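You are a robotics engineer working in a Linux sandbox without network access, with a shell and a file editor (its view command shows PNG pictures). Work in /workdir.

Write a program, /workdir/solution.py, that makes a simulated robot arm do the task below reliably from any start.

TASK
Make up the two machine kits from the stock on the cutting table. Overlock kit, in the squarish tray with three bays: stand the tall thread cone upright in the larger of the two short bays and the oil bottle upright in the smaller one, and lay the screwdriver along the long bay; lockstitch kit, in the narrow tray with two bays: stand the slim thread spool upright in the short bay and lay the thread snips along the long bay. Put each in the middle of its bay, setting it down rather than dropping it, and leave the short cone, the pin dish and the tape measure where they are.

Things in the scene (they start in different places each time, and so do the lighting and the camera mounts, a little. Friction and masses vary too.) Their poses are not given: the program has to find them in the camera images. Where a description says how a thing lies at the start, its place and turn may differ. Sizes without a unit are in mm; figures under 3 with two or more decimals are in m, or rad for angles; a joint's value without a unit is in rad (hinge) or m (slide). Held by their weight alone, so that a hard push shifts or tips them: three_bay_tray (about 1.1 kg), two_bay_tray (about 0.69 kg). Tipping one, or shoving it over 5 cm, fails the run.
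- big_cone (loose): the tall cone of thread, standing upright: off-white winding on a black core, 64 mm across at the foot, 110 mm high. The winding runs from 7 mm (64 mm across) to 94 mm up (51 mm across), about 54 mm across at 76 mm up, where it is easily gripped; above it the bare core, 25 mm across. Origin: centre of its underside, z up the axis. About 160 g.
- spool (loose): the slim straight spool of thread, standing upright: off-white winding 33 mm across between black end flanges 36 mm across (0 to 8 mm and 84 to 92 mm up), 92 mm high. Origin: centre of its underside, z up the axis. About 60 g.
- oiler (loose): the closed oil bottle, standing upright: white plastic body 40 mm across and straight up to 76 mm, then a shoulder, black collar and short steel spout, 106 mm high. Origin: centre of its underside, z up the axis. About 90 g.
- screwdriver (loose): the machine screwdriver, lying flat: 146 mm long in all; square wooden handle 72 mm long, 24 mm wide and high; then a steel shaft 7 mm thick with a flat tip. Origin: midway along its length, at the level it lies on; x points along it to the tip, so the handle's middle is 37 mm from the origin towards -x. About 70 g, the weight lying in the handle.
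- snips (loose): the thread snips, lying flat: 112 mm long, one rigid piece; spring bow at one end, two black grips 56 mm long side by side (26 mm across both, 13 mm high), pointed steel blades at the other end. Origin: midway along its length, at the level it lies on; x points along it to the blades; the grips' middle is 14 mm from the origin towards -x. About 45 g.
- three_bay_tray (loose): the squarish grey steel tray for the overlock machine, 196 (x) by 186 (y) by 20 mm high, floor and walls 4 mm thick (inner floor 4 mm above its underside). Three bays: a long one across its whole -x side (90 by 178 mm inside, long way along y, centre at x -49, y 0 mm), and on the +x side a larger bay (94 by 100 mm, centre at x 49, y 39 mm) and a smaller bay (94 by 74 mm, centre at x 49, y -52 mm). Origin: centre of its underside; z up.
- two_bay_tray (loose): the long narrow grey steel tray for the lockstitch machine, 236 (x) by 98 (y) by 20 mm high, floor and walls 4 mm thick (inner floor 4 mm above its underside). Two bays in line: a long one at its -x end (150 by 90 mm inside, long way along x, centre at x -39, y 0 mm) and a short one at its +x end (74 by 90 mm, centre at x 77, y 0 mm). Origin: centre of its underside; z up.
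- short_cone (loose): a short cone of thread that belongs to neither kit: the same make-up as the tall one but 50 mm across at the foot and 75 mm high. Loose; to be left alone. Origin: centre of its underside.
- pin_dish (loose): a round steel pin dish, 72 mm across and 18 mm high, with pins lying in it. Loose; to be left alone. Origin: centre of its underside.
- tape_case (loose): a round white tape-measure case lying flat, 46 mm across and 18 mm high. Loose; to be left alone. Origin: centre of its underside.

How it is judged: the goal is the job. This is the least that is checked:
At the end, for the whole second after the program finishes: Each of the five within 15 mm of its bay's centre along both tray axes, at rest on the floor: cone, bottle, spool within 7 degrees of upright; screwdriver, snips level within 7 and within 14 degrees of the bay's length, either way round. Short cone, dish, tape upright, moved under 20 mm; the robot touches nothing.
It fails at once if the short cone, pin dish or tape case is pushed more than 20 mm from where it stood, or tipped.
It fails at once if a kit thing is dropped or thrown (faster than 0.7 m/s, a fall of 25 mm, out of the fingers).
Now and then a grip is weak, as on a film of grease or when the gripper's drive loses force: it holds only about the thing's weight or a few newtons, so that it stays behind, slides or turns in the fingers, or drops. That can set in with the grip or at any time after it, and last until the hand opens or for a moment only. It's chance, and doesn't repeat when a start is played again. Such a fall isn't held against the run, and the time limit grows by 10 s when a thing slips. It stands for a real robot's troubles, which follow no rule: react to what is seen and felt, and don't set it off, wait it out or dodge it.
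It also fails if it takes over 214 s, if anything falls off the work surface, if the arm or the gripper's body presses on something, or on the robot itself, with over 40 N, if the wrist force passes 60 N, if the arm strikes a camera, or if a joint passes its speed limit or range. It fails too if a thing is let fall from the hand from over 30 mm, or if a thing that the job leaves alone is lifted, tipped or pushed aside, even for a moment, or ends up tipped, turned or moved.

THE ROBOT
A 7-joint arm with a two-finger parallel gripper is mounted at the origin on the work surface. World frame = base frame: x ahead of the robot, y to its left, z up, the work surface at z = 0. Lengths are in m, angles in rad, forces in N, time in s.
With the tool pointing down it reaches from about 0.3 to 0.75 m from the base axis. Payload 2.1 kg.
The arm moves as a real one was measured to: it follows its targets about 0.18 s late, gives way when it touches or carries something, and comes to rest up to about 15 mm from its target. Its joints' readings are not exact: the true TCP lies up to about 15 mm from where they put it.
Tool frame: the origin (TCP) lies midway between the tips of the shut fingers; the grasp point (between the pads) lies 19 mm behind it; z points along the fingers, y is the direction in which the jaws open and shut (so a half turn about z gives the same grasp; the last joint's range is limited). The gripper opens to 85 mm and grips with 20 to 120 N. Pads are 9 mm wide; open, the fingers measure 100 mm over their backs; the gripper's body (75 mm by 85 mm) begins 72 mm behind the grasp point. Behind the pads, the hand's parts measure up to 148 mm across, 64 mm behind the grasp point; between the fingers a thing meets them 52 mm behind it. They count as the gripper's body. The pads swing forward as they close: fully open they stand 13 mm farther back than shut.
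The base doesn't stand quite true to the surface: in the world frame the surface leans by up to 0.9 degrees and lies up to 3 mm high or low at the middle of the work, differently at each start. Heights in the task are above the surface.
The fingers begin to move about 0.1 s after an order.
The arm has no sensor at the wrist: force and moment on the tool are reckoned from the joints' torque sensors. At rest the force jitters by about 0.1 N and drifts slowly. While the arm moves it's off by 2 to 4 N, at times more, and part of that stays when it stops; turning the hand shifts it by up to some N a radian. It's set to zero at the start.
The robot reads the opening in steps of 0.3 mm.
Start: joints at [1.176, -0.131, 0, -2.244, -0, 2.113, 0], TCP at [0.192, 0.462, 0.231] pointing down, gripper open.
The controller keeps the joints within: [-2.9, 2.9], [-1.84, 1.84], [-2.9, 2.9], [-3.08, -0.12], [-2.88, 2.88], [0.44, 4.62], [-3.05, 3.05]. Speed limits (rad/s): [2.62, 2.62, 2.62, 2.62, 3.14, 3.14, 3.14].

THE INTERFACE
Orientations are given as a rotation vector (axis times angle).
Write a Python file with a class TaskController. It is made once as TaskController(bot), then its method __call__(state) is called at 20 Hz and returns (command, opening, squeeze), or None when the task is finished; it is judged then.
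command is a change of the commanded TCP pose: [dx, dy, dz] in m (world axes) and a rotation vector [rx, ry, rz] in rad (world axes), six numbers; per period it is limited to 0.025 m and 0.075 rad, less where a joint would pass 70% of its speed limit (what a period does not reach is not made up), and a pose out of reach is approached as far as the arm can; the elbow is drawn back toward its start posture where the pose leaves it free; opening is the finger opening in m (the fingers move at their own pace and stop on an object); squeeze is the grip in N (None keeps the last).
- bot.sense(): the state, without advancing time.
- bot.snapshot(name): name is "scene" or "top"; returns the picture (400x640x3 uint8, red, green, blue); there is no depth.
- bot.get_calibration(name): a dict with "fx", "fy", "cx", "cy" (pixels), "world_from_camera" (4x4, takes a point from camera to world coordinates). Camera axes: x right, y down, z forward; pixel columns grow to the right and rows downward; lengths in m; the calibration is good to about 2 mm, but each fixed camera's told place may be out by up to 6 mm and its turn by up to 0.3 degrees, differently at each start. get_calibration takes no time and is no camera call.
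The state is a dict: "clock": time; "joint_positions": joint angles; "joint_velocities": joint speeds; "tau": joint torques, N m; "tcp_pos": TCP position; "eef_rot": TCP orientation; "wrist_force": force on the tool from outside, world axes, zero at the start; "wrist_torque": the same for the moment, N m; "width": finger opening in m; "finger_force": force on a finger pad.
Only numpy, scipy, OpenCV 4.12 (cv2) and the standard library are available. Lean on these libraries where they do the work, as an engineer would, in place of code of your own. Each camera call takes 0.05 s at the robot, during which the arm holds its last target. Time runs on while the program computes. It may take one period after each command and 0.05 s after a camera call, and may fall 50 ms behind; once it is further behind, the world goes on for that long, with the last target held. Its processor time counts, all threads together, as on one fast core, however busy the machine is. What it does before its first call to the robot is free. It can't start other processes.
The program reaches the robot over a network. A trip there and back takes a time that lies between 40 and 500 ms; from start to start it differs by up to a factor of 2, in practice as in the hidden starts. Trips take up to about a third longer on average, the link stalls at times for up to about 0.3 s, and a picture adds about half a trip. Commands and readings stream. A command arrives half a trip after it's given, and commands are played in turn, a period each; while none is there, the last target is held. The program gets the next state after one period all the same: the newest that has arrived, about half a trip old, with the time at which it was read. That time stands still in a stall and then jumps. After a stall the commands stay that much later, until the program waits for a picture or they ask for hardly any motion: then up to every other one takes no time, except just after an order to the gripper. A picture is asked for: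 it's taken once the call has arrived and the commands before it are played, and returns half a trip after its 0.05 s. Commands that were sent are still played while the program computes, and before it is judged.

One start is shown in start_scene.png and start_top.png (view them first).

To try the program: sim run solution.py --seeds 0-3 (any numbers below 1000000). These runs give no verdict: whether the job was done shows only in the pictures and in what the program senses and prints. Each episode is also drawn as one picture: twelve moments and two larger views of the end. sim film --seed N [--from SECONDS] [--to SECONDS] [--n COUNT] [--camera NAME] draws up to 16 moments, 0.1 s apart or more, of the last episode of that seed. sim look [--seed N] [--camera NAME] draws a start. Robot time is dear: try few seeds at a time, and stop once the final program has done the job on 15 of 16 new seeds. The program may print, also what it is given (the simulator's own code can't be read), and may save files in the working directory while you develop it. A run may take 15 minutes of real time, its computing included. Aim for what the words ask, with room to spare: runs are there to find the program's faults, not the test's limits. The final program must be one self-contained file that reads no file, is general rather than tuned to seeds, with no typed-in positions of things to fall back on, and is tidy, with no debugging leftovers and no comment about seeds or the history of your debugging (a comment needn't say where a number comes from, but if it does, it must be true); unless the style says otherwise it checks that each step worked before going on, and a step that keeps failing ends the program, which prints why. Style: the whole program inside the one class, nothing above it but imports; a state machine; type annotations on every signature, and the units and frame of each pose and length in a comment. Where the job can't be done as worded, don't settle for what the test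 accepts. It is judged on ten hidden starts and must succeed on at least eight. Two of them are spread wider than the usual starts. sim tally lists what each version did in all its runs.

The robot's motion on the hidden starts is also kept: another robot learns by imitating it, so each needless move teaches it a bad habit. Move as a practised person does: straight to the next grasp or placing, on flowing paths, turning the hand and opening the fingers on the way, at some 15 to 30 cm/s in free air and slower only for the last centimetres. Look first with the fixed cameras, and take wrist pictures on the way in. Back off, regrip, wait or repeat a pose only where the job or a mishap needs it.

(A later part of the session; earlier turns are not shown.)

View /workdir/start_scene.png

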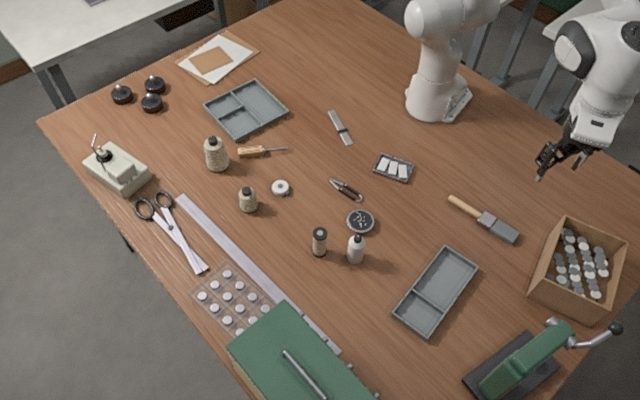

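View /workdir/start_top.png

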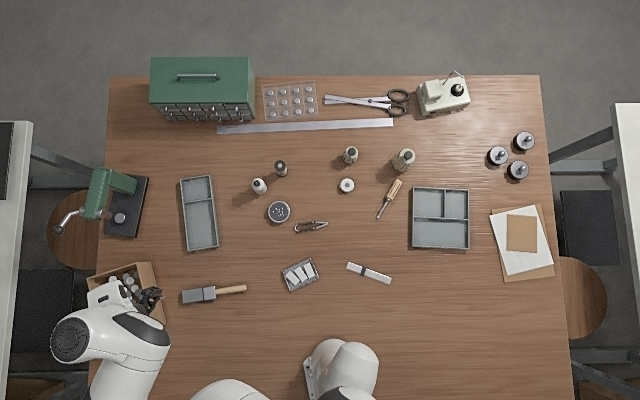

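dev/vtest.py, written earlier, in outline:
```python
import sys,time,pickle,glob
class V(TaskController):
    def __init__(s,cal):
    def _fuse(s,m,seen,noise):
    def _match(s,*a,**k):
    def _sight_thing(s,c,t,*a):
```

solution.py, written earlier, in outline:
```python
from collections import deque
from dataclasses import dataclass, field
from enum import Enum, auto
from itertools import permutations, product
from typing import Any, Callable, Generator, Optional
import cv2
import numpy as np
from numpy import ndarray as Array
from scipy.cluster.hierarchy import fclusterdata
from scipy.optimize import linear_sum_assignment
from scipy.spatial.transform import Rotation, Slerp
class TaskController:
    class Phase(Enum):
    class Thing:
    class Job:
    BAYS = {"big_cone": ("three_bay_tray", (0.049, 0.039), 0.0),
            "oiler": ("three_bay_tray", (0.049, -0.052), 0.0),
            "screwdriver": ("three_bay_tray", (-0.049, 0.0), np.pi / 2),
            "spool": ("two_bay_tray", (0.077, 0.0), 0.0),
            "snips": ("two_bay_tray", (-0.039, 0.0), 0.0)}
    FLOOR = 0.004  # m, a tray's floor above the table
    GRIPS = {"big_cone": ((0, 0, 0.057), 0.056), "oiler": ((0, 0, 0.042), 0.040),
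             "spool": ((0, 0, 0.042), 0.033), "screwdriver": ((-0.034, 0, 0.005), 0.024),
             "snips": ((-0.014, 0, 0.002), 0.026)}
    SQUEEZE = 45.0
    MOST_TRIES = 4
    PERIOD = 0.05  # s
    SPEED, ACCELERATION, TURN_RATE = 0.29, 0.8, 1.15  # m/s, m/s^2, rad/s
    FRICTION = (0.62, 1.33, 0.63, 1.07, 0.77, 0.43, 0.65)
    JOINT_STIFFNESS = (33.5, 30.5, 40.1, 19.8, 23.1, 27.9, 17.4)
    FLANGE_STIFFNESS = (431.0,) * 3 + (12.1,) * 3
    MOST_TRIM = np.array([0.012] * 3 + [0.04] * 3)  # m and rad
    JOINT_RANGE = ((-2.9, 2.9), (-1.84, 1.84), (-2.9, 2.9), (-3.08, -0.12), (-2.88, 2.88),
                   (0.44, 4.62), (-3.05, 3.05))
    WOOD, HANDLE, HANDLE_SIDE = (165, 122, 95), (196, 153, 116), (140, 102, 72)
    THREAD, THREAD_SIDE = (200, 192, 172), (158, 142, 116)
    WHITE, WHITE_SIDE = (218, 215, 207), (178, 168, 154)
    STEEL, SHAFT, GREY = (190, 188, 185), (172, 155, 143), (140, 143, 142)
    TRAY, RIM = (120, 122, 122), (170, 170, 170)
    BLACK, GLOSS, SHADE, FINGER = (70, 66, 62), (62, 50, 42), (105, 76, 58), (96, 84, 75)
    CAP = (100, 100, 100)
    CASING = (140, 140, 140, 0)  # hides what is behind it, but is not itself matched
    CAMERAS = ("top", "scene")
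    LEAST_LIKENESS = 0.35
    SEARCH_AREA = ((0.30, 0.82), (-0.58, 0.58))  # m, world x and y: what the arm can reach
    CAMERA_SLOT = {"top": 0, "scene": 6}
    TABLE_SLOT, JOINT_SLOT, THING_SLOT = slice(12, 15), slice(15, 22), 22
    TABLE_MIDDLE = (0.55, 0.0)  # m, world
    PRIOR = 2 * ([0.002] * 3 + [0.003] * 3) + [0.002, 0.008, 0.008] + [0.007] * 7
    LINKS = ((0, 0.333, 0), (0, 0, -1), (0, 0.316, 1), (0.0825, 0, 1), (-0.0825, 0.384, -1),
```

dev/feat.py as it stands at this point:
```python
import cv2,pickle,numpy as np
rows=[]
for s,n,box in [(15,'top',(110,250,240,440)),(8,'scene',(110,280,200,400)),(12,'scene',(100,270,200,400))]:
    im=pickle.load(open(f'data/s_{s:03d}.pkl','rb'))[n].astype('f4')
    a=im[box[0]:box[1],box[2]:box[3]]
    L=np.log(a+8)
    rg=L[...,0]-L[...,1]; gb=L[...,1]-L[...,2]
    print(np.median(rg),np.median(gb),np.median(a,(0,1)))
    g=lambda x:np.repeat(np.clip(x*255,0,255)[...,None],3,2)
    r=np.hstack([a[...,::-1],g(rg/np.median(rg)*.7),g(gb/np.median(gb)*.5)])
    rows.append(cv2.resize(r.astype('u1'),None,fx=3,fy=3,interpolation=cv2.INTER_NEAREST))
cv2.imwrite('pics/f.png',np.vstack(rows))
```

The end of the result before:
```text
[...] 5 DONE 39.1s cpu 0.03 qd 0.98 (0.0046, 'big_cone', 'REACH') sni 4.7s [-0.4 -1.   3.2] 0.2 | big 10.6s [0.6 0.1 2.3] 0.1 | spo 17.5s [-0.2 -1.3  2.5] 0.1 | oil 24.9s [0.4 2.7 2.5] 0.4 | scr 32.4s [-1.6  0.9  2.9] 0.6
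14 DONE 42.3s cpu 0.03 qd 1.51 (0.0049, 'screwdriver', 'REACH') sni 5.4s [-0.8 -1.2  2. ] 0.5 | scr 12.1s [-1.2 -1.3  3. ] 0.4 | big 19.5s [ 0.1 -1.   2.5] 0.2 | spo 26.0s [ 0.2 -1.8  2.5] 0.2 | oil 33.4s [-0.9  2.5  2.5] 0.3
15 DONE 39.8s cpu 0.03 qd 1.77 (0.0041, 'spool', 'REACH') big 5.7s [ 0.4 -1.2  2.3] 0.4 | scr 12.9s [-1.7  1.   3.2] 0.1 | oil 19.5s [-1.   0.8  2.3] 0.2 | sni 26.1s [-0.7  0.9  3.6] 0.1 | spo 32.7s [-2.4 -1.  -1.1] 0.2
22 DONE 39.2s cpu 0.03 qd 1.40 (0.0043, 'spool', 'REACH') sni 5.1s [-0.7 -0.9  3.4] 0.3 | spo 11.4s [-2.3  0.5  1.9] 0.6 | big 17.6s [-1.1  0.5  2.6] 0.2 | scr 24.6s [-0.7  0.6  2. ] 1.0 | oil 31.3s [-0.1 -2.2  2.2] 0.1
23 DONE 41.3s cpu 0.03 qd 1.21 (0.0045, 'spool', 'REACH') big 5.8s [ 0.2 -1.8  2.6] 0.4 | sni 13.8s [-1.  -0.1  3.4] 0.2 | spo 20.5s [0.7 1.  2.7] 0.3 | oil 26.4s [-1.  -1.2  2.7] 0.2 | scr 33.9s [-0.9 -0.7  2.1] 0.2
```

```bash
cd /workdir; export OPENBLAS_NUM_THREADS=1; python3 dev/offline.py 11 > /tmp/o.txt; awk 'NR%2==0' /tmp/o.txt | sed -n '1,135p' | cut -c1-150; python3 - <<'E'
import sys; sys.path.insert(0,'dev')
from vtest import *
import solution
for s in range(24):
    d=pickle.load(open(f'data/s_{s:03d}.pkl','rb'))
    v=V({n:d[n+'_cal'] for n in('top','scene')}); v.pictures={n:v._digest(d[n]) for n in v.CAMERAS}; v._survey_table()
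    print(s,' '.join('%s(%.2f,%.2f)'%(n[:3],*v._thing_pose(t)[:2,3]) for n,t in v.things.items()))
E
```

```text
0.75 REACH [196.8 457.6 232.2] [0. 0. 0.] [0. 0. 0.] [0. 0. 0.] [ 3.2 -5.8  0.3] 0.001
0.85 REACH [206.6 447.7 232.1] [0. 0. 0.] [0. 0. 0.] [0. 0. 0.] [ 5.9 -5.1 -0.2] 0.001
0.95 REACH [222.1 432.3 232. ] [0. 0. 0.] [0. 0. 0.] [0. 0. 0.] [ 8.3 -8.5 -0.1] 0.001
1.05 REACH [242.1 412.3 231.6] [-0.1 -0.1  0. ] [ 0. -0.  0.] [-0.  0.  0.] [ 10.  -10.3  -0.2] 0.001
1.15 REACH [262.6 391.9 231.1] [-0.4 -0.4  0.2] [0.1 0.  0. ] [-0. -0.  0.] [ 10.  -10.3  -0.3] 0.001
1.25 REACH [283.1 371.4 230.4] [-1.1 -1.1  0.4] [0.2 0.1 0.1] [-0. -0.  0.] [ 10.  -10.2  -0.4] 0.001
1.35 REACH [303.6 351.  229.6] [-2.  -2.   0.4] [0.3 0.2 0.2] [-0. -0.  0.] [ 10.  -10.2  -0.4] 0.001
1.45 REACH [324.1 330.6 228.6] [-2.8 -2.8  0.2] [0.4 0.3 0.3] [-0. -0.  0.] [ 10.  -10.2  -0.5] 0.001
1.55 REACH [344.5 310.2 227.5] [-3.  -3.  -0.2] [0.4 0.3 0.4] [-0. -0.  0.] [12.2 -8.7 -1.2] 0.001
1.65 REACH [365.  289.7 226.2] [-2.6 -2.6 -0.7] [0.3 0.2 0.4] [-0. -0.  0.] [12.8 -8.8 -1. ] 0.001
1.75 REACH [385.5 269.3 224.8] [-1.8 -1.8 -1. ] [0.3 0.2 0.4] [-0. -0.  0.] [ 10.5 -10.4  -0.5] 0.001
1.85 REACH [405.9 248.9 223.2] [-1.1 -1.  -1.1] [0.2 0.2 0.4] [-0. -0.  0.] [ 10.1 -10.3  -0.9] 0.001
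1.95 REACH [426.4 228.5 221.4] [-0.9 -0.8 -1.4] [0.2 0.2 0.3] [-0. -0.  0.] [ 9.2 -8.7 -1. ] 0.001
2.05 REACH [446.8 208.1 219.3] [-0.1 -0.  -1.6] [0.1 0.2 0.3] [-0. -0.  0.] [ 9.5 -8.7 -1.1] 0.001
2.15 REACH [467.2 187.8 217.1] [ 0.8  0.9 -1.3] [-0.   0.1  0.3] [-0. -0.  0.] [ 10.4 -10.4  -1.2] 0.001
2.25 REACH [487.7 167.4 214.5] [ 1.6  1.7 -1.2] [-0.1  0.1  0.4] [0. 0. 0.] [ 10.4 -10.4  -1.3] 0.001
2.35 REACH [508.  147.1 211.7] [ 2.3  2.4 -1.2] [-0.2  0.1  0.4] [0. 0. 0.] [ 10.4 -10.4  -1.5] 0.001
2.45 REACH [528.4 126.7 208.6] [ 2.7  2.9 -1.3] [-0.3  0.1  0.5] [0. 0. 0.] [  9.7 -10.5  -1.5] 0.001
2.55 REACH [548.7 106.5 205. ] [ 3.   3.2 -1.4] [-0.5  0.1  0.6] [0. 0. 0.] [  9.3 -10.4  -1.7] 0.001
2.65 REACH [569.   86.2 201. ] [ 3.3  3.5 -1.5] [-0.6  0.1  0.6] [0. 0. 0.] [ 10.1 -10.2  -2.1] 0.001
2.75 REACH [589.3  66.  196.3] [ 3.6  3.8 -1.6] [-0.7  0.1  0.7] [0. 0. 0.] [ 10.2 -10.1  -2.4] 0.001
2.85 REACH [609.4  46.  190.9] [ 3.8  4.1 -1.7] [-0.8  0.1  0.8] [0. 0. 0.] [10.1 -9.5 -2.9] 0.001
2.95 REACH [629.3  26.1 184.4] [ 3.9  4.2 -1.7] [-0.9  0.2  0.9] [0. 0. 0.] [10.1 -9.3 -3.5] 0.001
3.05 REACH [648.5   7.  176.6] [ 3.9  4.3 -1.7] [-1.   0.2  1. ] [0. 0. 0.] [ 9.4 -9.2 -4.1] 0.001
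3.15 REACH [663.   -7.6 168.7] [ 4.   4.4 -1.6] [-1.   0.3  1. ] [0. 0. 0.] [ 6.7 -6.7 -3.9] 0.001
3.25 REACH [673.3 -17.8 161.3] [ 4.   4.5 -1.5] [-1.   0.4  1. ] [0. 0. 0.] [ 4.7 -4.6 -3.7] 0.001
3.35 REACH [680.3 -24.7 154.3] [ 4.   4.6 -1.5] [-1.   0.4  1. ] [0. 0. 0.] [ 4.1 -3.2 -3.6] 0.001
3.45 REACH [684.6 -29.  147.7] [ 4.1  4.6 -1. ] [-0.9  0.5  0.9] [0. 0. 0.] [ 2.5 -3.8 -3.3] 0.001
3.55 REACH [686.8 -31.3 141.9] [ 4.9  3.8 -0.3] [-0.8  0.4  0.8] [0.1 0.1 0. ] [ 0.6 -2.7 -2.7] 0.001
3.65 REACH [687.7 -32.2 137.2] [4.4 3.7 1. ] [-0.6  0.3  0.7] [0.1 0.1 0. ] [-0.7 -0.2 -2.5] 0.001
3.75 REACH [687.8 -32.3 133.5] [4.2 3.  1.1] [-0.3  0.3  0.3] [0.2 0.1 0. ] [-2.   0.2 -2.3] 0.001
3.85 REACH [687.8 -32.3 130.8] [3.8 2.4 0.8] [-0.   0.1  0. ] [0.3 0.2 0. ] [-1.   0.2 -1.5] 0.001
3.95 REACH [687.8 -32.3 129.7] [3.  1.7 0.4] [ 0.1  0.  -0.1] [0.7 0.4 0. ] [-1.   0.4  1.2] 0.001
4.05 REACH [687.8 -32.3 129.7] [2.4 0.7 0.8] [ 0.  -0.1 -0.1] [1.2 0.6 0. ] [-0.8  0.3  1.1] 0.001
4.85 REACH [687.8 -32.3 123.9] [ 1.  -0.1  1.7] [-0.  -0.1  0.1] [1.6 0.5 0. ] [ 1.7 -0.4 -5.4] 0.001
4.95 REACH [687.8 -32.3 110.3] [ 1.  -0.1  0. ] [-0.  -0.1  0.1] [1.8 0.5 0. ] [ 0.1  0.  -7.7] 0.001
5.05 REACH [687.8 -32.3  91.7] [ 0.9 -0.1  0. ] [-0.  -0.1  0.1] [1.9 0.5 0. ] [ 0.   0.  -9.1] 0.001
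5.15 REACH [687.8 -32.3  77.1] [ 0.8 -0.3  0. ] [-0. -0.  0.] [2.  0.4 0. ] [-0.   0.  -6.7] 0.001
5.25 REACH [687.8 -32.3  66.2] [ 0.  -0.8  0. ] [-0.  0. -0.] [1.8 0.2 0. ] [-0.1 -0.1 -5. ] 0.001
5.35 REACH [687.8 -32.3  58.1] [-0.6 -1.2  0. ] [-0.1  0.1 -0.1] [ 1.6 -0.1  0. ] [-0.1 -0.1 -3.8] 0.001
5.45 REACH [687.8 -32.3  52. ] [-0.6 -1.1  0. ] [-0.1 -0.  -0. ] [ 1.4 -0.3  0. ] [-0.1 -0.1 -2.7] 0.001
5.55 REACH [687.8 -32.3  47.5] [-0.3 -0.7  0. ] [-0.1 -0.1 -0. ] [ 1.5 -0.3  0. ] [ 0.   0.  -2.1] 0.001
5.65 REACH [687.8 -32.3  44.3] [ 0.  -0.1  0. ] [-0.1 -0.3 -0. ] [ 1.7 -0.1  0. ] [ 0.1  0.1 -1.5] 0.001
5.75 REACH [687.8 -32.3  42.7] [0.1 0.4 0. ] [ 0.  -0.3 -0. ] [1.7 0.1 0. ] [-0.4  0.2  0.5] 0.001
5.85 REACH [687.8 -32.3  42.7] [-0.2  0.8  0. ] [ 0.1 -0.2 -0. ] [1.6 0.2 0. ] [-0.4  0.1  0.4] 0.001
6.65 CARRY [687.8 -32.3  44.9] [-1.9  0.2  1. ] [0.  0.2 0. ] [1.1 0.3 0. ] [-2.5  0.4  4.1] 0.029
6.75 CARRY [687.8 -32.3  54.5] [-1.9  0.2  1. ] [0.  0.2 0. ] [0.6 0.4 0. ] [-1.1  0.2  7.9] 0.001
6.85 CARRY [687.8 -32.3  72. ] [-1.9  0.2  1. ] [0.  0.2 0. ] [0.2 0.4 0. ] [ 2.  -0.2 10. ] 0.001
6.95 CARRY [687.8 -32.3  96.9] [-1.9  0.2  1. ] [0.1 0.2 0. ] [-0.   0.4  0. ] [-0.2 -0.1 13.3] 0.001
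7.05 CARRY [687.8 -32.3 119. ] [-2.2  0.3 -0. ] [0.1 0.3 0. ] [-0.2  0.5  0. ] [-0.2 -0.1 10.1] 0.001
7.15 CARRY [685.1 -35.4 135.7] [-1.7  0.2 -0. ] [ 0.2  0.2 -0.1] [-0.5  0.5  0. ] [-4.5 -2.4  7.6] 0.001
7.25 CARRY [675.  -46.9 151.9] [-1.6  0.1 -0. ] [ 0.2  0.1 -0.1] [-0.7  0.5  0. ] [-8.4 -7.5  7.4] 0.001
7.35 CARRY [658.7 -65.5 165.4] [-2.4  0.1 -0. ] [ 0.2  0.2 -0.2] [-1.2  0.5  0. ] [ -8.8 -10.3   6.1] 0.001
7.45 CARRY [640.9 -85.8 174.6] [-2.5  0.1 -0. ] [ 0.2  0.3 -0.2] [-1.7  0.5  0. ] [ -8.3 -10.3   4. ] 0.001
7.55 CARRY [ 622.6 -106.8  181. ] [-1.2  1.5  0.1] [ 0.1  0.4 -0.2] [-1.4  0.6  0. ] [ -8.1 -10.6   2.7] 0.001
7.65 CARRY [ 604.  -128.   185.3] [-3.2  2.2 -0.5] [ 0.3  0.4 -0.1] [-0.9  0.4  0. ] [ -9.2 -10.6   1.9] 0.001
7.75 CARRY [ 585.2 -149.4  187.8] [-5.5  4.  -1.2] [0.5 0.4 0.1] [-0.6  0.3  0. ] [ -9.3 -10.6   1. ] 0.001
7.85 CARRY [ 566.4 -170.9  188.5] [-7.3  5.8 -1.6] [0.4 0.4 0.4] [-0.4  0.2  0. ] [ -9.4 -10.6   0.1] 0.001
7.95 CARRY [ 547.6 -192.4  187.3] [-7.7  6.3 -1.8] [0.4 0.2 0.5] [-0.3  0.2  0. ] [ -9.4 -10.6  -0.8] 0.001
8.05 CARRY [ 528.9 -213.7  183.8] [-7.6  6.3 -1.9] [ 0.3 -0.   0.6] [-0.2  0.1  0. ] [ -9.3 -10.5  -2. ] 0.001
8.15 CARRY [ 510.6 -234.6  177.1] [-7.3  6.2 -2.1] [ 0.3 -0.2  0.7] [-0.2  0.1  0. ] [ -9.1 -10.2  -3.8] 0.001
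8.25 CARRY [ 494.6 -252.9  165.7] [-6.6  5.8 -2.1] [ 0.3 -0.2  0.7] [-0.1  0.1  0. ] [-5.3 -7.3 -7.6] 0.001
8.35 CARRY [ 485.7 -263.   151.4] [-5.9  5.3 -2. ] [ 0.3 -0.3  0.7] [-0.1  0.1  0. ] [-1.4 -3.3 -9. ] 0.001
8.45 CARRY [ 483.6 -265.4  135.1] [-5.   4.8 -2.1] [ 0.2 -0.3  0.7] [-0.1  0.1  0. ] [ 0.  -0.  -8.8] 0.001
8.55 CARRY [ 483.6 -265.4  113.5] [-4.   4.3 -2.2] [ 0.2 -0.3  0.7] [-0.1  0.1  0. ] [  0.2   0.5 -11.2] 0.001
8.65 CARRY [ 483.6 -265.4   95.1] [-3.1  4.2 -1.9] [ 0.1 -0.3  0.7] [-0.1  0.1  0. ] [-0.1  0.  -8.5] 0.001
8.75 CARRY [ 483.6 -265.4   81.5] [-1.2  3.5 -1.3] [-0.  -0.3  0.7] [-0.1  0.1  0. ] [-0.1  0.  -6.3] 0.001
8.85 CARRY [ 483.6 -265.4   71.4] [ 0.7  2.3 -0.1] [-0.3 -0.1  0.7] [0.  0.6 0. ] [ 0.1  0.4 -4.7] 0.001
8.95 CARRY [ 483.6 -265.4   63.8] [2.1 1.2 0. ] [-0.4 -0.   0.5] [0.7 1.  0. ] [ 0.3  0.1 -3.5] 0.001
9.05 CARRY [ 483.6 -265.4   58.2] [ 2.2 -0.9  0. ] [-0.5 -0.1  0.3] [1.2 0.5 0. ] [ 0.2 -0.3 -2.6] 0.001
9.15 CARRY [ 483.6 -265.4   54. ] [ 1.9 -2.3  0. ] [-0.4 -0.2  0.1] [ 1.4 -0.4  0. ] [-0.  -0.6 -1.9] 0.001
9.25 CARRY [ 483.6 -265.4   51. ] [ 1.4 -2.8  0. ] [-0.3 -0.2 -0.1] [ 1.4 -1.2  0. ] [-0.4 -0.9 -1.4] 0.001
9.35 CARRY [ 483.6 -265.4   48.5] [ 0.8 -2.6  0. ] [-0.1 -0.2 -0.2] [ 1.3 -1.4  0. ] [-0.5 -0.8 -1.2] 0.001
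9.45 CARRY [ 483.6 -265.4   46.5] [-0. -2.  0.] [ 0.  -0.2 -0.3] [ 1.2 -1.4  0. ] [-0.6 -0.8 -1. ] 0.001
9.55 CARRY [ 483.6 -265.4   44.5] [-0.5 -1.   0.1] [ 0.1 -0.1 -0.2] [ 1.1 -1.2  0. ] [-0.   0.1 -1. ] 0.001
9.65 CARRY [ 483.6 -265.4   42.5] [-0.6  0.2  0. ] [ 0.2 -0.  -0.2] [ 1.  -1.1  0. ] [-0.   0.1 -1. ] 0.001
9.75 CARRY [ 483.6 -265.4   40.5] [-0.5  1.3  0. ] [ 0.3  0.  -0.1] [ 0.9 -0.7  0. ] [-0.   0.2 -1. ] 0.001
9.85 CARRY [ 483.6 -265.4   38.5] [-0.5  1.7  0. ] [ 0.4  0.  -0.1] [ 0.9 -0.4  0. ] [-0.   0.2 -1. ] 0.001
9.95 CARRY [ 483.6 -265.4   36.5] [-0.3  1.9  0. ] [ 0.4  0.  -0.1] [ 0.9 -0.1  0. ] [-0.   0.2 -1. ] 0.001
10.05 CARRY [ 483.6 -265.4   34.5] [-0.3  1.7  0. ] [ 0.4 -0.  -0.1] [0.8 0.2 0. ] [-0.   0.1 -1. ] 0.001
10.15 RELEASE [ 483.6 -265.4   40.1] [-0.3  1.3  0. ] [ 0.4 -0.  -0.1] [0.8 0.3 0. ] [ 0.2 -0.1  0. ] 0.001
10.60 REACH [ 483.6 -265.4   46.1] [0.  0.6 3.8] [ 0.1  0.  -0. ] [0.8 0.5 0. ] [-1.4  1.   6.1] 0.001
10.70 REACH [ 483.6 -265.4   59.7] [0.  0.6 3.8] [ 0.1  0.  -0. ] [0.8 0.6 0. ] [ 1.7 -1.1  8. ] 0.001
10.80 REACH [ 483.6 -265.4   81.2] [0.  0.6 3.8] [ 0.1  0.  -0. ] [0.8 0.7 0. ] [ 1.6 -1.1 12.1] 0.001
10.90 REACH [ 483.6 -265.4  102. ] [-0.2  0.5  3.3] [ 0.1  0.  -0. ] [0.8 0.7 0. ] [-0.2 -0.1  9.5] 0.001
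11.00 REACH [ 486.4 -263.1  117.1] [-0.2 -0.1 -0. ] [ 0.  0. -0.] [0.7 0.6 0. ] [2.4 2.2 7.3] 0.001
11.10 REACH [ 497.8 -253.6  131.5] [-0.4 -0.3 -0. ] [-0.   0.  -0.1] [0.6 0.4 0. ] [7.  6.  7.1] 0.001
11.20 REACH [ 516.9 -237.7  143.4] [-1.9  0.3 -0. ] [ 0.   0.  -0.2] [0.1 0.6 0. ] [11.2  7.8  3.7] 0.001
11.30 REACH [ 538.1 -220.1  151.1] [-3.4  0.7  1.2] [ 0.1  0.2 -0.1] [-0.7  0.9  0. ] [11.6  8.4  1.8] 0.001
11.40 REACH [ 559.9 -202.   155.9] [-4.9 -0.5  1.7] [0.1 0.4 0. ] [-1.1  0.7  0. ] [11.1  9.   2.1] 0.001
11.50 REACH [ 581.8 -183.8  158.4] [-2.   0.6  1.5] [ 0.   0.6 -0.1] [-0.7  0.4  0. ] [11.3  9.1  1. ] 0.001
11.60 REACH [ 603.9 -165.4  158.6] [-0.2  0.4 -0.1] [-0.1  0.7 -0.2] [-0.5  0.3  0. ] [11.2  9.2 -0.2] 0.001
11.70 REACH [ 625.8 -147.2  156.3] [ 1.8 -1.5 -1.8] [-0.2  0.7 -0.5] [-0.3  0.2  0. ] [11.1  9.1 -1.5] 0.001
11.80 REACH [ 647.4 -129.3  150.4] [ 3.6 -3.6 -3.2] [-0.2  0.7 -0.8] [-0.2  0.1  0. ] [10.8  8.9 -3.6] 0.001
11.90 REACH [ 664.4 -115.1  140. ] [ 4.6 -5.1 -4. ] [-0.1  0.7 -1. ] [-0.1  0.1  0. ] [ 7.7  6.3 -5.7] 0.001
12.00 REACH [ 672.8 -108.1  127.1] [ 5.  -6.1 -4. ] [-0.1  0.6 -1.1] [-0.1  0.   0. ] [ 4.1  2.4 -6.9] 0.001
12.10 REACH [ 674.  -107.1  111.4] [ 5.1 -6.7 -3.5] [-0.1  0.6 -1. ] [-0. -0.  0.] [-1.3  0.1 -9.3] 0.001
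12.20 REACH [ 674.  -107.1   92.1] [ 5.1 -7.1 -2.5] [-0.1  0.5 -1. ] [ 0. -0.  0.] [-2.2  0.2 -9.6] 0.001
12.30 REACH [ 674.  -107.1   77.4] [ 5.  -6.7 -0.7] [-0.   0.5 -1. ] [ 0.  -0.1  0. ] [-0.  -0.1 -6.8] 0.001
12.40 REACH [ 674.  -107.1   66.4] [ 6.3 -5.2  0.9] [ 0.   0.2 -1.1] [ 0.2 -0.2  0. ] [ 0.1 -0.1 -5.1] 0.001
12.50 REACH [ 674.  -107.1   58.3] [ 5.8 -4.6  0. ] [ 0.1 -0.  -0.8] [ 1.7 -1.3  0. ] [ 1.  -0.8 -3.8] 0.001
12.60 REACH [ 674.  -107.1   52.2] [ 4.7 -4.1  0. ] [ 0.1 -0.2 -0.4] [ 2.9 -2.4  0. ] [ 0.4 -0.4 -2.8] 0.001
12.70 REACH [ 674.  -107.1   47.7] [ 4.  -3.4  0. ] [ 0.1 -0.3 -0.3] [ 3.3 -2.8  0. ] [ 0.2 -0.1 -2.1] 0.001
12.80 REACH [ 674.  -107.1   44.4] [ 3.4 -2.7  0. ] [ 0.1 -0.4 -0.1] [ 3.4 -2.9  0. ] [ 0.   0.  -1.5] 0.001
12.90 REACH [ 674.  -107.1   43. ] [ 3.  -1.8  0.2] [ 0.1 -0.4  0. ] [ 3.5 -2.7  0. ] [0.1 0.1 0. ] 0.001
13.00 REACH [ 674.  -107.1   43. ] [ 2.5 -0.7  0.9] [ 0.2 -0.3  0.1] [ 3.9 -2.7  0. ] [ 0.3  0.  -0. ] 0.001
13.80 CARRY [ 674.  -107.1   45.1] [0.4 1.2 1.4] [0.2 0.1 0.2] [ 4.3 -2.4  0. ] [-1.9  0.6  4.1] 0.025
13.90 CARRY [ 674.  -107.1   54.9] [0.4 1.2 1.4] [0.2 0.1 0.2] [ 4.4 -2.1  0. ] [-0.6  0.4  8. ] 0.001
14.00 CARRY [ 674.  -107.1   72.7] [0.4 1.2 1.4] [0.2 0.1 0.2] [ 4.4 -1.9  0. ] [ 2.2 -0.  10.2] 0.001
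14.10 CARRY [ 674.  -107.1   97.1] [0.4 1.2 1.4] [0.2 0.1 0.2] [ 4.5 -1.7  0. ] [-0.   0.3 12.5] 0.001
14.20 CARRY [ 674.  -107.1  116.3] [0.1 1.2 0.5] [0.2 0.2 0.2] [ 4.4 -1.6  0. ] [-0.1  0.3  8.6] 0.001
14.30 CARRY [ 672.2 -101.5  130.4] [-0.6  1.3  0. ] [0.2 0.1 0.2] [ 4.2 -1.4  0. ] [-3.7  4.1  6.3] 0.001
14.40 CARRY [666.8 -84.8 142.7] [-3.   1.6 -0. ] [0.2 0.1 0.2] [ 3.4 -1.1  0. ] [-5.7 10.4  5.2] 0.001
14.50 CARRY [658.6 -59.4 151.4] [-5.6  2.  -0. ] [0.2 0.3 0.3] [ 2.  -0.7  0. ] [-4.  13.2  3.5] 0.001
14.60 CARRY [649.9 -32.3 156.1] [-6.5  1.7 -0. ] [0.2 0.4 0.3] [ 0.6 -0.4  0. ] [-4.  13.5  1.8] 0.001
14.70 CARRY [641.1  -4.9 158.4] [-5.8  0.1 -1.2] [0.1 0.5 0.1] [ 0.2 -0.3  0. ] [-4.5 13.6  0.9] 0.001
14.80 CARRY [632.3  22.5 159. ] [-6.6 -0.6 -2.5] [-0.1  0.5 -0. ] [ 0.1 -0.2  0. ] [-4.4 13.7  0.1] 0.001
14.90 CARRY [623.4  50.  158.2] [-8.  -1.9 -2.3] [-0.4  0.6 -0.2] [ 0.1 -0.2  0. ] [-4.4 13.6 -0.5] 0.001
15.00 CARRY [614.6  77.4 156.3] [-8.4 -2.5 -1.7] [-0.5  0.4 -0.4] [ 0.  -0.1  0. ] [-4.4 13.6 -1.1] 0.001
15.10 CARRY [605.8 104.7 153.3] [-7.9 -2.4 -1.6] [-0.5  0.1 -0.6] [-0.  -0.1  0. ] [-4.3 13.6 -1.6] 0.001
15.20 CARRY [597.  131.9 149.2] [-7.1 -2.3 -1.6] [-0.3 -0.  -0.8] [-0.  -0.1  0. ] [-4.3 13.5 -2.2] 0.001
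15.30 CARRY [588.3 158.9 143.9] [-6.  -2.  -1.6] [-0.2 -0.1 -0.9] [-0. -0.  0.] [-2.9 13.9 -4.4] 0.001
15.40 CARRY [579.7 185.6 137.3] [-4.9 -1.7 -1.6] [-0.1 -0.1 -0.9] [-0. -0.  0.] [-2.9 13.9 -5.2] 0.001
15.50 CARRY [571.3 211.9 128.9] [-3.7 -1.4 -1.5] [-0.1 -0.1 -0.9] [-0. -0.  0.] [-4.2 13.1 -4.4] 0.001
15.60 CARRY [563.1 237.4 118.2] [-2.7 -1.1 -1.4] [-0.1 -0.2 -0.9] [-0. -0.  0.] [-3.2 13.  -5.5] 0.001
15.70 CARRY [556.4 258.1 105.4] [-2.  -0.9 -1. ] [-0.  -0.2 -0.8] [-0. -0.  0.] [-1.2 10.3 -6. ] 0.001
15.80 CARRY [552.3 270.9  92.3] [-0.7 -0.6 -1.3] [ 0.  -0.1 -0.8] [-0. -0.  0.] [-0.9  5.1 -6.5] 0.001
15.90 CARRY [550.6 275.9  79.6] [ 0.4 -0.5 -1.7] [ 0.1 -0.1 -0.8] [-0. -0.  0.] [-2.1  0.  -6.6] 0.001
16.00 CARRY [550.6 276.2  69.3] [ 0.8 -0.8 -2.3] [ 0.1 -0.1 -0.9] [-0. -0.  0.] [-1.9 -1.  -5.1] 0.001
16.10 CARRY [550.6 276.2  61.6] [ 1.5 -1.2 -2.4] [ 0.1 -0.  -0.9] [ 0. -0.  0.] [-0.3  0.4 -3.5] 0.001
16.20 CARRY [550.6 276.2  56. ] [ 2.1 -1.5 -1.8] [ 0.2 -0.  -0.8] [ 0. -0.  0.] [-0.5  0.8 -2.6] 0.001
16.30 CARRY [550.6 276.2  51.7] [ 2.3 -1.7 -0.6] [ 0.3 -0.1 -0.7] [ 0.3 -0.2  0. ] [-0.5  1.  -1.9] 0.001
16.40 CARRY [550.6 276.2  48.6] [ 2.6 -2.1  0. ] [ 0.3 -0.1 -0.5] [ 1.1 -0.8  0. ] [ 0.3 -0.2 -1.4] 0.001
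16.50 CARRY [550.6 276.2  46.3] [ 2.2 -1.2  0. ] [ 0.2 -0.2 -0.3] [ 1.5 -1.1  0. ] [ 0.2 -0.1 -1.1] 0.001
16.60 CARRY [550.6 276.2  44.3] [ 1.5 -0.3  0. ] [ 0.1 -0.2 -0.1] [ 1.5 -0.9  0. ] [-0.   0.1 -1. ] 0.001
0 thr(0.51,0.41) two(0.62,-0.36) big(0.60,-0.15) sho(0.69,-0.01) spo(0.67,0.06) oil(0.58,0.04) pin(0.49,-0.09) tap(0.56,-0.03) scr(0.45,0.06) sni(0.41,0.15)
1 thr(0.41,-0.31) two(0.58,0.40) big(0.62,-0.17) sho(0.69,-0.10) spo(0.54,0.19) oil(0.62,0.06) pin(0.47,-0.01) tap(0.58,0.12) scr(0.51,-0.08) sni(0.39,0.20)
2 thr(0.47,0.34) two(0.52,-0.30) big(0.65,-0.12) sho(0.69,0.18) spo(0.56,-0.06) oil(0.60,0.07) pin(0.36,-0.11) tap(0.61,-0.00) scr(0.45,-0.01) sni(0.45,0.16)
3 thr(0.36,-0.34) two(0.58,0.36) big(0.57,-0.22) sho(0.67,0.08) spo(0.62,0.22) oil(0.56,-0.08) pin(0.49,-0.12) tap(0.60,0.03) scr(0.51,0.15) sni(0.47,0.03)
4 thr(0.42,0.32) two(0.47,-0.39) big(0.64,0.26) sho(0.69,-0.01) spo(0.67,0.07) oil(0.66,-0.24) pin(0.42,-0.12) tap(0.59,0.04) scr(0.55,-0.07) sni(0.48,0.10)
5 thr(0.51,-0.32) two(0.59,0.33) big(0.66,0.09) sho(0.59,-0.04) spo(0.62,-0.11) oil(0.70,-0.05) pin(0.43,-0.12) tap(0.56,0.03) scr(0.53,-0.09) sni(0.47,0.22)
6 thr(0.53,0.36) two(0.51,-0.22) big(0.59,-0.07) sho(0.72,-0.06) spo(0.64,0.14) oil(0.60,0.04) pin(0.46,-0.09) tap(0.50,-0.01) scr(0.52,0.20) sni(0.47,0.08)
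7 thr(0.41,-0.29) two(0.42,0.35) big(0.63,-0.03) sho(0.66,-0.16) spo(0.53,0.24) oil(0.63,0.07) pin(0.43,0.15) tap(0.55,-0.09) scr(0.48,-0.07) sni(0.53,0.11)
8 thr(0.51,0.35) two(0.42,-0.28) big(0.60,-0.12) sho(0.66,-0.03) spo(0.65,0.04) oil(0.63,0.17) pin(0.45,-0.11) tap(0.57,0.08) scr(0.53,0.13) sni(0.51,-0.06)
9 thr(0.59,-0.37) two(0.45,0.27) big(0.59,-0.08) sho(0.66,0.16) spo(0.57,0.04) oil(0.72,0.03) pin(0.41,0.02) tap(0.69,-0.08) scr(0.48,-0.10) sni(0.51,0.11)
10 thr(0.42,0.41) two(0.46,-0.41) big(0.66,0.10) sho(0.65,-0.01) spo(0.66,0.22) oil(0.67,-0.19) pin(0.44,-0.15) tap(0.57,0.06) scr(0.45,0.13) sni(0.54,-0.07)
11 thr(0.52,0.34) two(0.41,-0.25) big(0.60,-0.15) sho(0.61,0.15) spo(0.69,-0.03) oil(0.67,-0.11) pin(0.43,-0.08) tap(0.52,-0.11) scr(0.43,0.06) sni(0.56,0.10)
12 thr(0.41,-0.25) two(0.55,0.39) big(0.63,-0.05) sho(0.57,-0.11) spo(0.68,0.04) oil(0.61,0.08) pin(0.42,0.05) tap(0.44,-0.09) scr(0.55,0.22) sni(0.51,-0.03)
13 thr(0.47,-0.32) two(0.49,0.44) big(0.67,-0.03) sho(0.55,-0.06) spo(0.55,0.07) oil(0.66,0.27) pin(0.41,-0.01) tap(0.62,0.08) scr(0.43,-0.17) sni(0.56,0.21)
14 thr(0.57,-0.37) two(0.59,0.41) big(0.62,-0.14) sho(0.63,0.06) spo(0.66,-0.03) oil(0.69,0.12) pin(0.50,-0.12) tap(0.59,-0.04) scr(0.56,0.17) sni(0.46,-0.01)
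15 thr(0.48,0.30) two(0.44,-0.38) big(0.66,0.03) sho(0.69,0.15) spo(0.63,-0.18) oil(0.61,0.10) pin(0.36,-0.18) tap(0.57,0.04) scr(0.49,0.01) sni(0.48,-0.12)
16 thr(0.43,-0.38) two(0.54,0.26) big(0.69,0.11) sho(0.64,0.03) spo(0.58,-0.23) oil(0.70,-0.02) pin(0.44,0.08) tap(0.63,-0.09) scr(0.56,-0.03) sni(0.46,-0.06)
17 thr(0.60,0.31) two(0.42,-0.36) big(0.64,-0.26) sho(0.69,-0.06) spo(0.62,0.01) oil(0.56,0.09) pin(0.49,-0.03) tap(0.69,0.04) scr(0.44,-0.18) sni(0.46,0.07)
18 thr(0.42,-0.28) two(0.53,0.32) big(0.64,-0.10) sho(0.72,-0.01) spo(0.63,0.04) oil(0.56,-0.06) pin(0.49,-0.11) tap(0.73,-0.24) scr(0.56,0.12) sni(0.47,0.17)
19 thr(0.48,-0.29) two(0.56,0.45) big(0.69,-0.04) sho(0.70,-0.18) spo(0.65,0.04) oil(0.58,-0.11) pin(0.43,-0.02) tap(0.59,0.08) scr(0.45,-0.10) sni(0.50,0.23)
20 thr(0.58,-0.34) two(0.45,0.35) big(0.60,-0.04) sho(0.66,0.01) spo(0.67,-0.17) oil(0.63,0.10) pin(0.49,0.11) tap(0.52,-0.01) scr(0.44,-0.12) sni(0.46,-0.05)
21 thr(0.61,0.37) two(0.40,-0.40) big(0.63,-0.04) sho(0.70,0.06) spo(0.56,0.02) oil(0.62,0.07) pin(0.47,-0.13) tap(0.51,-0.21) scr(0.52,-0.08) sni(0.45,0.16)
22 thr(0.54,-0.36) two(0.60,0.29) big(0.62,0.07) sho(0.64,-0.07) spo(0.68,0.12) oil(0.66,-0.15) pin(0.43,0.17) tap(0.55,-0.11) scr(0.46,-0.12) sni(0.49,0.08)
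23 thr(0.44,0.46) two(0.52,-0.25) big(0.63,-0.01) sho(0.65,0.15) spo(0.55,-0.16) oil(0.57,-0.09) pin(0.46,-0.12) tap(0.53,0.09) scr(0.45,0.16) sni(0.54,0.01)
```

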